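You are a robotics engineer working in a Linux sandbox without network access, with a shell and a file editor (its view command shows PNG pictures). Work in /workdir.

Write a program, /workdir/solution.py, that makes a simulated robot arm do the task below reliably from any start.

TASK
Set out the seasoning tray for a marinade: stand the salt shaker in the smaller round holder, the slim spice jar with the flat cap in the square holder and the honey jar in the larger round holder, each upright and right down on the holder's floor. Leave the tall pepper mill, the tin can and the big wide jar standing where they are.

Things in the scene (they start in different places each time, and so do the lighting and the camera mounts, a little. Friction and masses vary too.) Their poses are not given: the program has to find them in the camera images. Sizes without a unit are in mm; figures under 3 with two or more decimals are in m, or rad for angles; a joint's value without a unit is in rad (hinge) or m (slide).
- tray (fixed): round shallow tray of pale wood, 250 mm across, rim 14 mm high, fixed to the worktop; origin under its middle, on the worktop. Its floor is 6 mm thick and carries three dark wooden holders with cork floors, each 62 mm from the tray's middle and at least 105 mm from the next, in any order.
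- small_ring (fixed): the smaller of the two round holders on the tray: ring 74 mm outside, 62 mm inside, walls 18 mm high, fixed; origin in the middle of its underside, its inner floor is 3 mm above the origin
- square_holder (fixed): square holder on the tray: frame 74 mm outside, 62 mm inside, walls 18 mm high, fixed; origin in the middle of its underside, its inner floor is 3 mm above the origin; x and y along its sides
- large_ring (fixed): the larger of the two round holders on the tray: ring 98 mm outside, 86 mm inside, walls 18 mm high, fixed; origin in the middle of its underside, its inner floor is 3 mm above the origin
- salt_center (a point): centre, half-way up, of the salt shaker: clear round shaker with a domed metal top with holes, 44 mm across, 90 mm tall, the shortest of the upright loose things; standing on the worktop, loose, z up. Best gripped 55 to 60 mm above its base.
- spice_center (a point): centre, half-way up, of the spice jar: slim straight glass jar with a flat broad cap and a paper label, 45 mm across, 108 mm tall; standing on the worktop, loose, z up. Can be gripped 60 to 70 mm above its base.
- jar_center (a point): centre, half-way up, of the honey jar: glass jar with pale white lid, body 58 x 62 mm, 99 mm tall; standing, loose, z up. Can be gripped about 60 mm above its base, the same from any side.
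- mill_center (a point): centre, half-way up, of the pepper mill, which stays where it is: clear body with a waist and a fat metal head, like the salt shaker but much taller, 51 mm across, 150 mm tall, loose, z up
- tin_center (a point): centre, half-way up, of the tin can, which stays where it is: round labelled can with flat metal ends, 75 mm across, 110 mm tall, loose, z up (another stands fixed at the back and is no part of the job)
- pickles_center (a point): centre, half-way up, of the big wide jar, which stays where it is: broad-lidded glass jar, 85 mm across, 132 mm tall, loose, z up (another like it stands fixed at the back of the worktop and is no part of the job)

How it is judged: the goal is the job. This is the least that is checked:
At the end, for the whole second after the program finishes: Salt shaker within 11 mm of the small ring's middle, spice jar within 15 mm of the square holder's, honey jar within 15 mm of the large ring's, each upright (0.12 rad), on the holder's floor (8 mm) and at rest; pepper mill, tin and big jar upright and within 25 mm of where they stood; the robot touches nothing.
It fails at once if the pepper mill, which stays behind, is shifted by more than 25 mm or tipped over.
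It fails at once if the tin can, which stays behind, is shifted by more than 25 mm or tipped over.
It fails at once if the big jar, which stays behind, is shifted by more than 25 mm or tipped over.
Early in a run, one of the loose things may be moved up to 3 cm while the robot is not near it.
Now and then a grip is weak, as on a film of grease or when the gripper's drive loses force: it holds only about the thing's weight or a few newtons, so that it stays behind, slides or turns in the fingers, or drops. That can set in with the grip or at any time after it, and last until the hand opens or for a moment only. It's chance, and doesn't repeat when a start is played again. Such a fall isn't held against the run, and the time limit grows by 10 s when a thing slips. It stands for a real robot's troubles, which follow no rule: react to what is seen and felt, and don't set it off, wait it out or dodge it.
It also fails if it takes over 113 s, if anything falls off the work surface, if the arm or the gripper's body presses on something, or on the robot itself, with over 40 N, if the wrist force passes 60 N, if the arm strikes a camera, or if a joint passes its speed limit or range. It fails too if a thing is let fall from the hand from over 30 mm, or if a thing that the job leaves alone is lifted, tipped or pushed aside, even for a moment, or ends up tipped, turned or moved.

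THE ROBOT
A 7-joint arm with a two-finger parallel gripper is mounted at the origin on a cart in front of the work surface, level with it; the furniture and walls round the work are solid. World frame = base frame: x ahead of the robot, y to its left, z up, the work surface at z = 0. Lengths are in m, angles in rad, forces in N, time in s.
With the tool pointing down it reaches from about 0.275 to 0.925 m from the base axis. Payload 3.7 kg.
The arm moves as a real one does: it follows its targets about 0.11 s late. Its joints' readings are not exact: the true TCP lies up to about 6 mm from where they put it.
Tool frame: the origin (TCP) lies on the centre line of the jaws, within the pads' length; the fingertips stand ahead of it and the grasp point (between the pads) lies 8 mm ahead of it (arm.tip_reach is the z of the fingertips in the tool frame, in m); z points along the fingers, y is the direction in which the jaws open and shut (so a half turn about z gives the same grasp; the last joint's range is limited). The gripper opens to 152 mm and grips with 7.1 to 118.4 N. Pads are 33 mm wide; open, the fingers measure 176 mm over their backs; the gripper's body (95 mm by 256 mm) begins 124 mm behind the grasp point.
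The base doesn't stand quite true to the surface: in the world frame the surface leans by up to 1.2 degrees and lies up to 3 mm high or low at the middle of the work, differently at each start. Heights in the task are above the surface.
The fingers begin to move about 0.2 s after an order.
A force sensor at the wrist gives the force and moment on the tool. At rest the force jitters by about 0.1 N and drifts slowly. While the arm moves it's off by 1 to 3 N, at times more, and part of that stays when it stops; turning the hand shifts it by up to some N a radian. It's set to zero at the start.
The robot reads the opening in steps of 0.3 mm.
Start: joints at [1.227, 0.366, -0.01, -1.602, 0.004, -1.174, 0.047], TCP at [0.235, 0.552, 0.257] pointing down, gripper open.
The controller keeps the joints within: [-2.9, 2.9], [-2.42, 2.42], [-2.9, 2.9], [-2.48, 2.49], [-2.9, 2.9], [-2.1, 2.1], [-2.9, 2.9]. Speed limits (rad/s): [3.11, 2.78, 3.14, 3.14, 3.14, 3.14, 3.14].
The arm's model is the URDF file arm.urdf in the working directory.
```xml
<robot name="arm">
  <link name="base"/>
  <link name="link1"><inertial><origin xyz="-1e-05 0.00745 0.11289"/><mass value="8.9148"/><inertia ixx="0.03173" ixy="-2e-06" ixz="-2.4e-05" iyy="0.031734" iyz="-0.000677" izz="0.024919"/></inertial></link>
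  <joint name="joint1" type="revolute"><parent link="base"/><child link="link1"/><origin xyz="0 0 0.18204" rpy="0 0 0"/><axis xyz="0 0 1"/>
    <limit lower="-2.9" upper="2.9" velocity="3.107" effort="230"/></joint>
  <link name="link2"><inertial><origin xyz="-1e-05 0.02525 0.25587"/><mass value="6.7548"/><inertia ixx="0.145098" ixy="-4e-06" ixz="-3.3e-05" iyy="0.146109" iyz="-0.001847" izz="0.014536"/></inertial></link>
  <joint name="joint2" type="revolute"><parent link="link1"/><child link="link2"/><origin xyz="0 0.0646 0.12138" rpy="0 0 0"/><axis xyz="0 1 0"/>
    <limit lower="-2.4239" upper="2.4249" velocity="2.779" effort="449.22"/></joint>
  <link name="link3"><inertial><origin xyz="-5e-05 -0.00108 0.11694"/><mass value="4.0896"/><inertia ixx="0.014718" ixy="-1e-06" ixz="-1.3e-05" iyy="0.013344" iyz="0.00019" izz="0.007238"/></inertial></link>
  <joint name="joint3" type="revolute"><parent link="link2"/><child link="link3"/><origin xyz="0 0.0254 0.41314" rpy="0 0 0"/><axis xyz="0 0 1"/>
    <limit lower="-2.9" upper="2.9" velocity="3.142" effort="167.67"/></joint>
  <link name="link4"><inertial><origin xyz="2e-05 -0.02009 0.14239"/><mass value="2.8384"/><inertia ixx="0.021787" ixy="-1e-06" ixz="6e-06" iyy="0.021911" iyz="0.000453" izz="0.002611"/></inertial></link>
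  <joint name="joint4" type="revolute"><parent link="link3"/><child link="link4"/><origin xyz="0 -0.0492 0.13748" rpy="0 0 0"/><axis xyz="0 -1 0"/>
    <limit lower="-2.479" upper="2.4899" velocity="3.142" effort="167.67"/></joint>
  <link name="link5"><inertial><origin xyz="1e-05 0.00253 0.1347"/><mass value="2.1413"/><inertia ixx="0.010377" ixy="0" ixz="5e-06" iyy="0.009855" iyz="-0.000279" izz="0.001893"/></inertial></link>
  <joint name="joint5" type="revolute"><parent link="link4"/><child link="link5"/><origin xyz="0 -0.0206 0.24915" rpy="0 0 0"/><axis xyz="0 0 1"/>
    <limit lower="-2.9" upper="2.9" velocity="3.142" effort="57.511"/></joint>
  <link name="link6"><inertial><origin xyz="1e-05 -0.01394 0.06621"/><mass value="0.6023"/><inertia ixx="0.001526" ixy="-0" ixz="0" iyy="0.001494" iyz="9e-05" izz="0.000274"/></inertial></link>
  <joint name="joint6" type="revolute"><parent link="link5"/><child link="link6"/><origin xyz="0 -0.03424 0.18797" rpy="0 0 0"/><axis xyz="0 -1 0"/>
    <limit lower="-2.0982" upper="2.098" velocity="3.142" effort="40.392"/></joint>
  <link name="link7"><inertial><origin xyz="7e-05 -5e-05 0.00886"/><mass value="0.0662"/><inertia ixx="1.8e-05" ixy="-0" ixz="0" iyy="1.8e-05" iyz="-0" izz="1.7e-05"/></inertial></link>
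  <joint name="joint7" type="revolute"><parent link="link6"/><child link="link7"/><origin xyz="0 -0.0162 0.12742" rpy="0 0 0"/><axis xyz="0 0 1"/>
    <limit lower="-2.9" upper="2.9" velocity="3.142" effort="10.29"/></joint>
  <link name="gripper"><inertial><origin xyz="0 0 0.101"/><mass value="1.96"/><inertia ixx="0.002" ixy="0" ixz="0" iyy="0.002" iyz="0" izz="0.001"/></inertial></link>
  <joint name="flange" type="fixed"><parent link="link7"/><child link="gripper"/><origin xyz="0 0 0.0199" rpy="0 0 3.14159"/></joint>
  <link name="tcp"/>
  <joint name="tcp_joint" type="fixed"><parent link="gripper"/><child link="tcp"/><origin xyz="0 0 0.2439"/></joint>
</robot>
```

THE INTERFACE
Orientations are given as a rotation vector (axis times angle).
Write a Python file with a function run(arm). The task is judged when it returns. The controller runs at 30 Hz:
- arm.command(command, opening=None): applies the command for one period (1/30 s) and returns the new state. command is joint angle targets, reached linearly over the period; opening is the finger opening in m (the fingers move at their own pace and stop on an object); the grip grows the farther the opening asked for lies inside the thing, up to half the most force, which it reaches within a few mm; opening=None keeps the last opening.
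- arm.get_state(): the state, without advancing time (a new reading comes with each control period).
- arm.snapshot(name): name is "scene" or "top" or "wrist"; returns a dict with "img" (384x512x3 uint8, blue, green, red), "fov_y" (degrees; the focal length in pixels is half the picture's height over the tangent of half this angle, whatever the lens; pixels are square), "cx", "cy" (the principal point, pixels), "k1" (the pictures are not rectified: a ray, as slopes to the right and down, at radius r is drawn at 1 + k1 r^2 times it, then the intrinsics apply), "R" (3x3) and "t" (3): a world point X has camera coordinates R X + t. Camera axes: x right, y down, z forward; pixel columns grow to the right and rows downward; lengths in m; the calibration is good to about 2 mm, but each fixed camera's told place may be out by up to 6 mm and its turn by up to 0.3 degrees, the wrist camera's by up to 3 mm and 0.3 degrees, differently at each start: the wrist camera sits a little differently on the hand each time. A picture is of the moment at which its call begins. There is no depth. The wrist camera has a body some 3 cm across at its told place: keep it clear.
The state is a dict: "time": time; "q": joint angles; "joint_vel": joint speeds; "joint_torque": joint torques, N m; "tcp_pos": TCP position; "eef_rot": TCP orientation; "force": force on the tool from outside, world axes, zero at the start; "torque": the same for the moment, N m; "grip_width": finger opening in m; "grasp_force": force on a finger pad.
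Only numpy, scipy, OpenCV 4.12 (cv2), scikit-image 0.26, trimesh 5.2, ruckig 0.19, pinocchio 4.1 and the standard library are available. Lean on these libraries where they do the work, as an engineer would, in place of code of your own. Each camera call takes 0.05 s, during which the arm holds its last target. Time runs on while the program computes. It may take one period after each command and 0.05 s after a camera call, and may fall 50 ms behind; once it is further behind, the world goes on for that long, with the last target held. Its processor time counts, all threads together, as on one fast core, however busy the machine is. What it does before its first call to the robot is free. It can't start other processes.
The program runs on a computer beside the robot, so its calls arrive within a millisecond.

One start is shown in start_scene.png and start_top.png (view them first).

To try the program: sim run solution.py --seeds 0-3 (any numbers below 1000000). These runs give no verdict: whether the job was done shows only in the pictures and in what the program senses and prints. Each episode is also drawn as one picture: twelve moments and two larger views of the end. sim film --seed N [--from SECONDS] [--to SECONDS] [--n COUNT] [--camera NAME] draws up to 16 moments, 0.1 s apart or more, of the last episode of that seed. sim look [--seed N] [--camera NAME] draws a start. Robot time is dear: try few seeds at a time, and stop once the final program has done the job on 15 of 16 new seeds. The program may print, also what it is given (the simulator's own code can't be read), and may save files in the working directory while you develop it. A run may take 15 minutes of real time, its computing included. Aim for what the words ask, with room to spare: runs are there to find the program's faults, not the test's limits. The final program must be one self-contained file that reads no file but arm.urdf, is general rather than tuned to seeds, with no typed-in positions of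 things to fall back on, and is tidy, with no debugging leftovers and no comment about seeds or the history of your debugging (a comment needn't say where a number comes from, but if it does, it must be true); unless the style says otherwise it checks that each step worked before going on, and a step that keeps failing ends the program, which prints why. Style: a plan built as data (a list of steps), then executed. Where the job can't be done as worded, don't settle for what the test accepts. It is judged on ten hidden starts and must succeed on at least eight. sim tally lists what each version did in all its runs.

View /workdir/start_scene.png

View /workdir/start_top.png

```bash
cd /workdir; ls -la; sim --help; nproc; python3 -V
```

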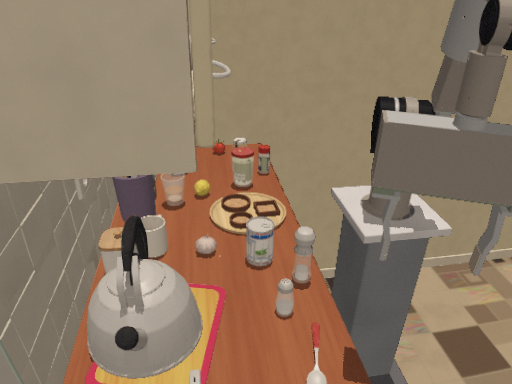

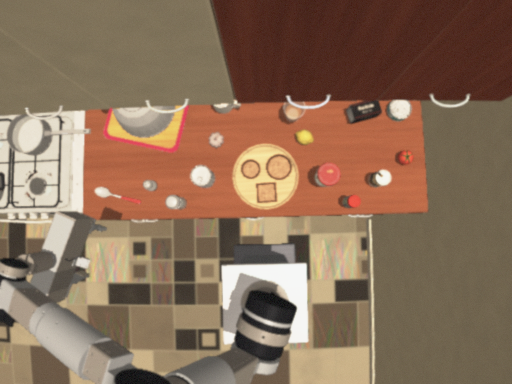

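```text
total 556
drwxr-xr-x  3 agent agent   4096 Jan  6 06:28 .
drwxr-xr-x 23 root  root    4096 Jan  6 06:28 ..
-rw-r--r--  1 agent agent   3485 Jan  1  1970 arm.urdf
drwxr-xr-x  2 agent agent   4096 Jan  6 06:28 pics
-rw-r--r--  1 agent agent 257105 Jan  1  1970 start_scene.png
-rw-r--r--  1 agent agent 291205 Jan  1  1970 start_top.png
usage: sim [-h] {run,look,film,tally} ...

positional arguments:
  {run,look,film,tally}

options:
  -h, --help            show this help message and exit
4
Python 3.13.15
```

```bash
cd /workdir; sim run -h; sim look -h; sim film -h; ls pics; cat arm.urdf | head -5; python3 -c "
import cv2
for n in ['top','scene']:
    i=cv2.imread(f'start_{n}.png'); print(i.shape); cv2.imwrite(f'/tmp/{n}.png',cv2.resize(i,None,fx=3,fy=3,interpolation=cv2.INTER_CUBIC))
"; python3 -c "import matplotlib" ; pip list 2>/dev/null
```

View /tmp/top.png

View /tmp/scene.png

```text
usage: sim run [-h] [--seeds SEEDS] [--film] program

positional arguments:
  program

options:
  -h, --help     show this help message and exit
  --seeds SEEDS
  --film
usage: sim look [-h] [--seed SEED] [--camera CAMERA]

options:
  -h, --help       show this help message and exit
  --seed SEED
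  --camera CAMERA
usage: sim film [-h] [--seed SEED] [--from START] [--to STOP] [--n N]
                [--camera CAMERA]

options:
  -h, --help       show this help message and exit
  --seed SEED
  --from START
  --to STOP
  --n N
  --camera CAMERA
<robot name="arm">
  <link name="base"/>
  <link name="link1"><inertial><origin xyz="-1e-05 0.00745 0.11289"/><mass value="8.9148"/><inertia ixx="0.03173" ixy="-2e-06" ixz="-2.4e-05" iyy="0.031734" iyz="-0.000677" izz="0.024919"/></inertial></link>
  <joint name="joint1" type="revolute"><parent link="base"/><child link="link1"/><origin xyz="0 0 0.18204" rpy="0 0 0"/><axis xyz="0 0 1"/>
    <limit lower="-2.9" upper="2.9" velocity="3.107" effort="230"/></joint>
(384, 512, 3)
(384, 512, 3)
Traceback (most recent call last):
  File "<string>", line 1, in <module>
    import matplotlib
ModuleNotFoundError: No module named 'matplotlib'
```

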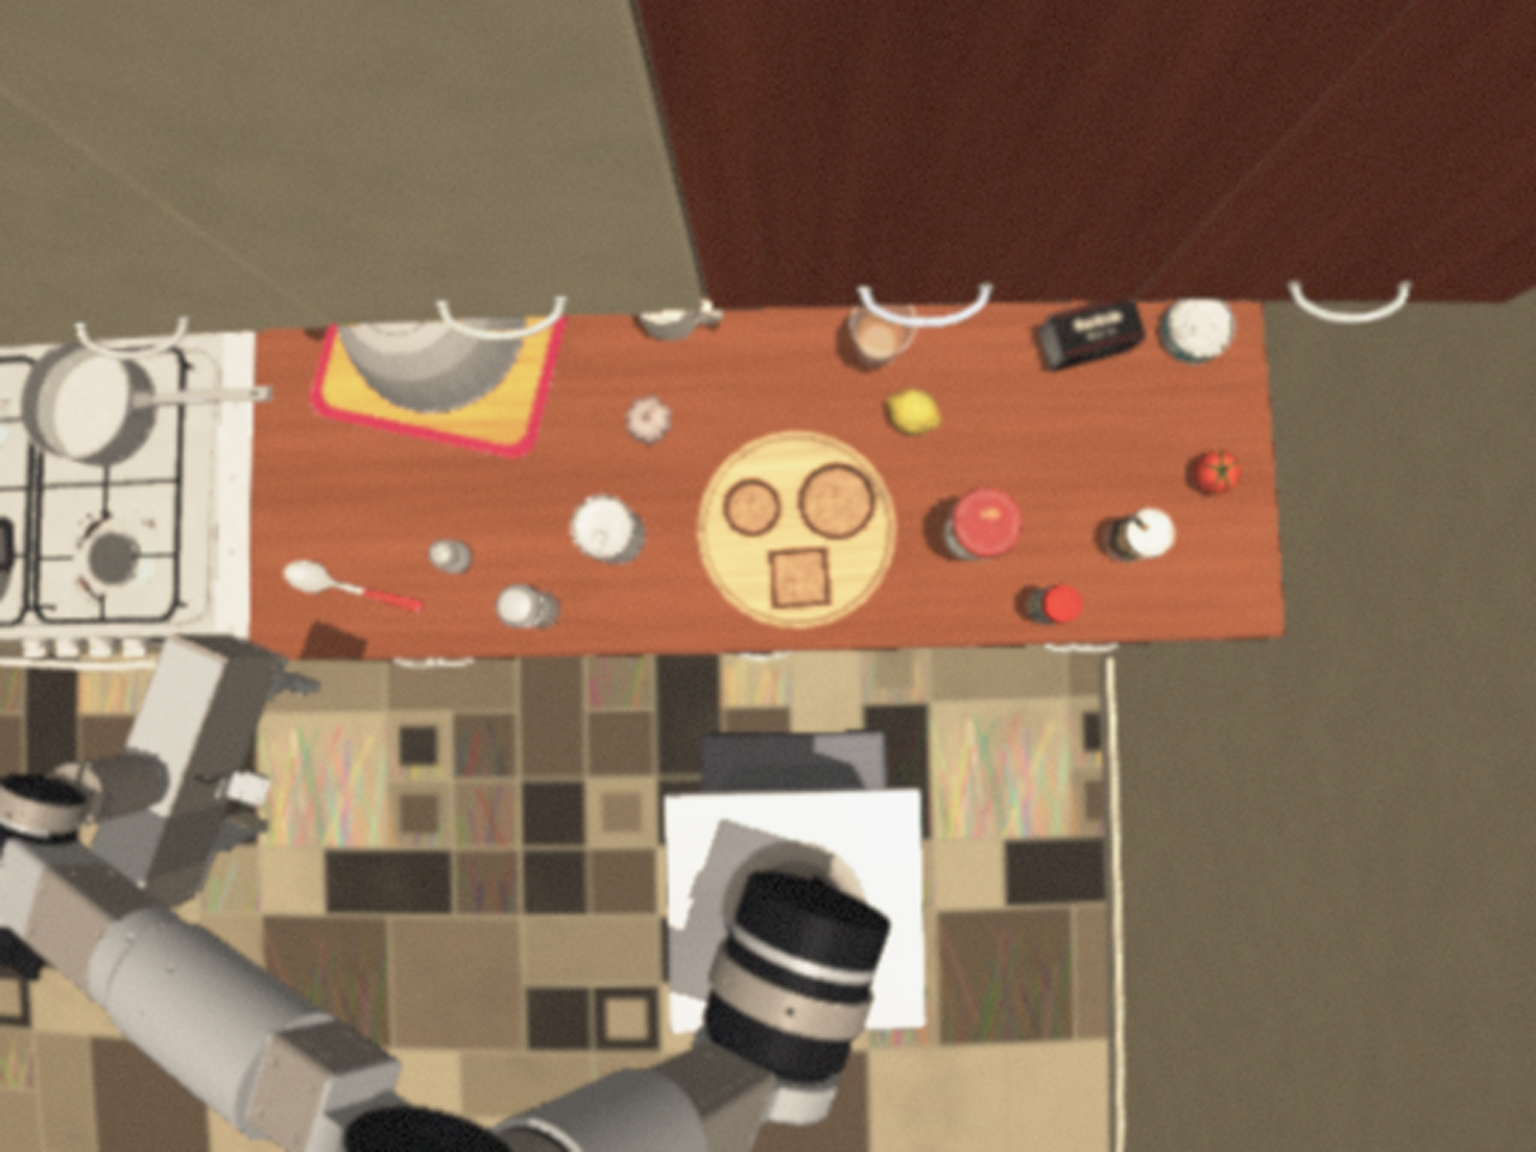

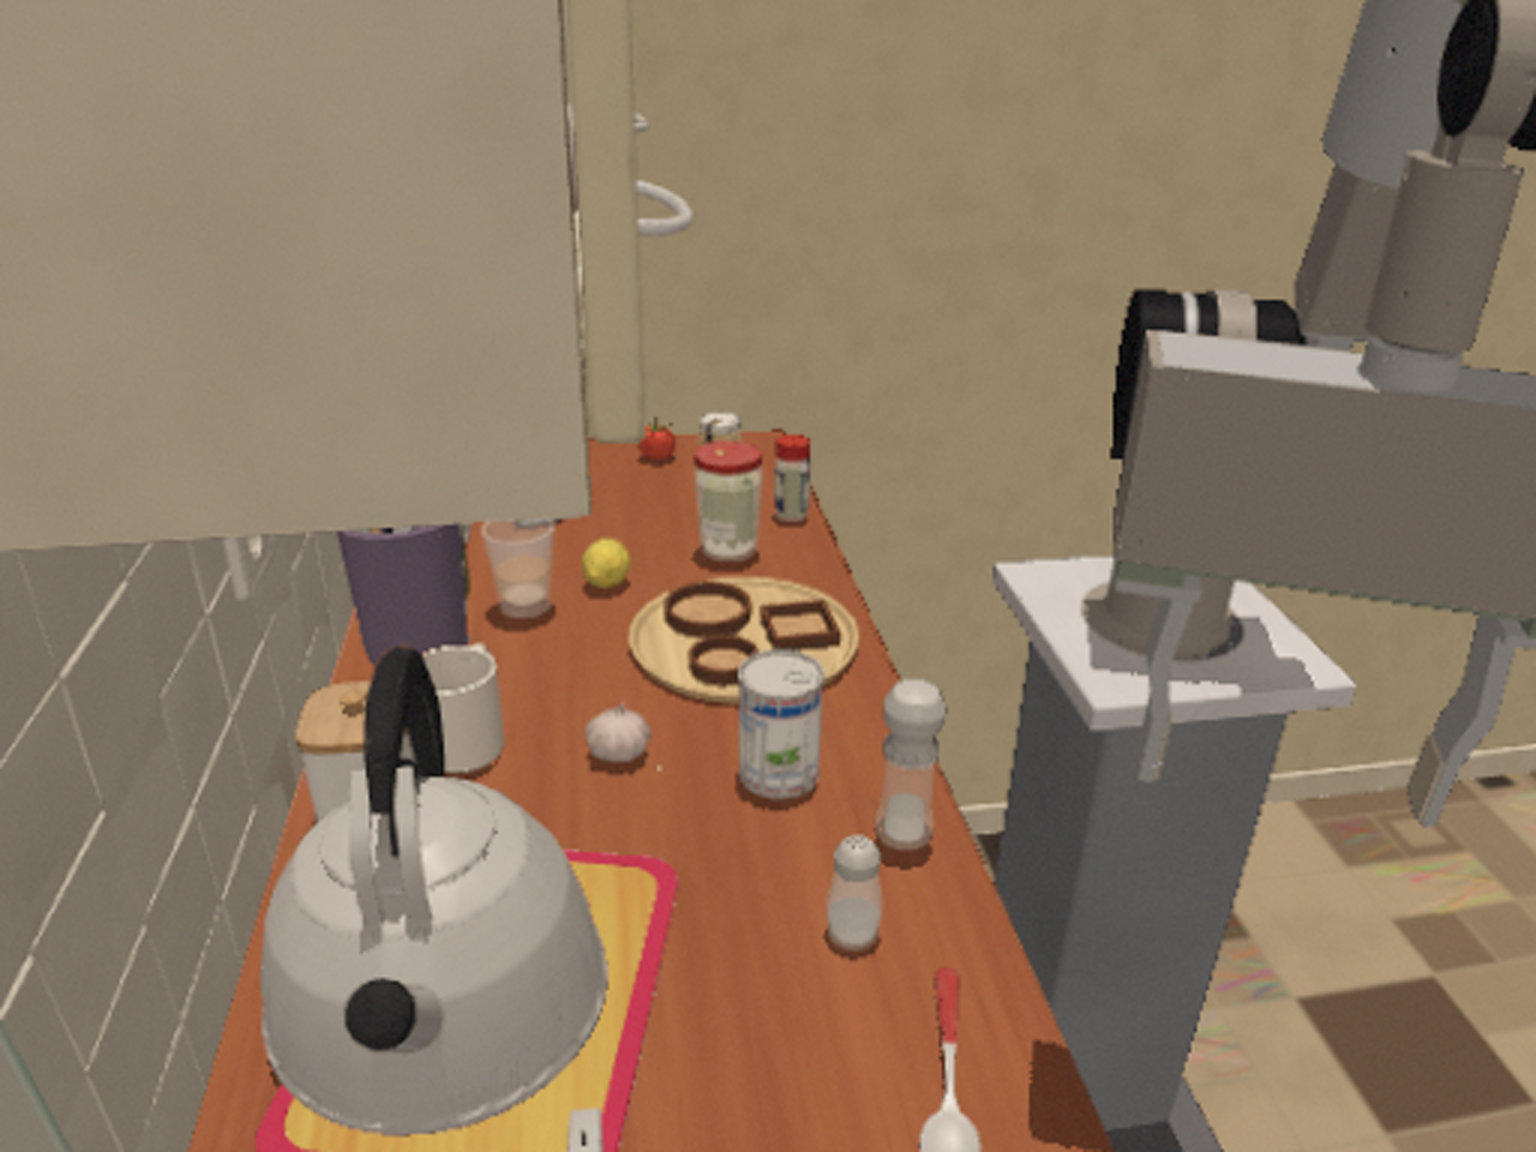

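```bash
cd /workdir; for s in 0 1 2; do sim look --seed $s; done; sim look --seed 0 --camera wrist; ls -la pics
mkdir -p dev data; cat > dev/probe.py <<'E'
import numpy as np, pickle, time, os
def run(arm):
    d={n:arm.snapshot(n) for n in ['top','scene','wrist']}
    d['state']=arm.get_state()
    print([a for a in dir(arm) if not a.startswith('_')], arm.tip_reach)
    print(d['state'])
    for n in ['top','scene','wrist']:
        s=d[n]; print(n,{k:v for k,v in s.items() if k!='img'}, -np.array(s['R']).T@s['t'])
    pickle.dump(d,open('data/start_%d.pkl'%(time.time()*1000%1e9),'wb'))
E
sim run dev/probe.py --seeds 0; ls data
```

```text
picture: /workdir/pics/look_1.png
picture: /workdir/pics/look_2.png
picture: /workdir/pics/look_3.png
picture: /workdir/pics/look_4.png
total 992
drwxr-xr-x 2 agent agent   4096 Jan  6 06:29 .
drwxr-xr-x 3 agent agent   4096 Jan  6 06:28 ..
-rw-r--r-- 1 agent agent 256214 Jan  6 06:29 look_1.png
-rw-r--r-- 1 agent agent 259418 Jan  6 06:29 look_2.png
-rw-r--r-- 1 agent agent 263842 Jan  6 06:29 look_3.png
-rw-r--r-- 1 agent agent 217572 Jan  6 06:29 look_4.png
seed 0: ran (1.45 s)
  peaks (forces smoothed over 0.04 s; joint_speed as a share of its limit): {'wrist_N': 0.03, 'joint_speed': 0.0}
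  printed:
    ['IKError', 'command', 'get_state', 'snapshot', 'tip_reach'] 0.019
    {'time': 0.15, 'q': array([ 1.22679407,  0.3668722 , -0.01000077, -1.60256811,  0.00403026,
           -1.17368259,  0.04680321]), 'joint_vel': array([-2.24621481e-03, -1.13906168e-03,  2.77667492e-05, -1.40412841e-03,
            1.14729203e-03, -3.79019640e-04,  9.92729597e-04]), 'joint_torque': array([-1.39838799e-01, -7.04048679e+01, -2.56247022e+00,  2.95090861e+01,
           -1.13889419e+00, -3.56728731e-02,  2.77668204e-02]), 'tcp_pos': array([0.23438423, 0.55182042, 0.25675418]), 'eef_rot': array([ 2.61931302e+00,  1.73315950e+00, -2.03298763e-03]), 'force': array([-0.00102633,  0.04605238, -0.05888698]), 'torque': array([-0.00478908, -0.01803838,  0.00716657]), 'grasp_force': 0.0, 'grip_width': 0.152424}
    top {'fov_y': 53.97838195351135, 'cx': 256.1337616312709, 'cy': 185.66764302886534, 'k1': -0.12683086333172933, 'R': array([[ 0.00266154, -0.99995319, -0.0093028 ],
           [-0.99475693, -0.00169642, -0.10225345],
           [ 0.10223288,  0.00952618, -0.99471488]]), 't': array([0.020283  , 0.46738635, 1.363208  ])} [0.32551715 0.00808877 1.40398383]
    scene {'fov_y': 52.92395344959578, 'cx': 251.69523751183445, 'cy': 192.23223407312034, 'k1': -0.0884123676013148, 'R': array([[-0.9832139 ,  0.18173365, -0.01622658],
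           [ 0.10249642,  0.4765642 , -0.87314434],
           [-0.1509467 , -0.86015082, -0.4871916 ]]), 't': array([0.42379947, 0.02360268, 1.29604081])} [0.60989942 1.02652375 0.65890556]
    wrist {'fov_y': 56.42503441947893, 'cx': 255.78364335927353, 'cy': 189.82466311802628, 'k1': -0.04138290620046822, 'R': array([[ 9.20190992e-01, -3.91469682e-01, -1.61669718e-04],
           [-3.81305710e-01, -8.96392842e-01,  2.26021744e-01],
           [-8.86255799e-02, -2.07921527e-01, -9.74122243e-01]]), 't': array([-0.00423125,  0.55490228,  0.62188767])} [0.27059612 0.62505786 0.48037395]
1 run
start_216949300.pkl
```

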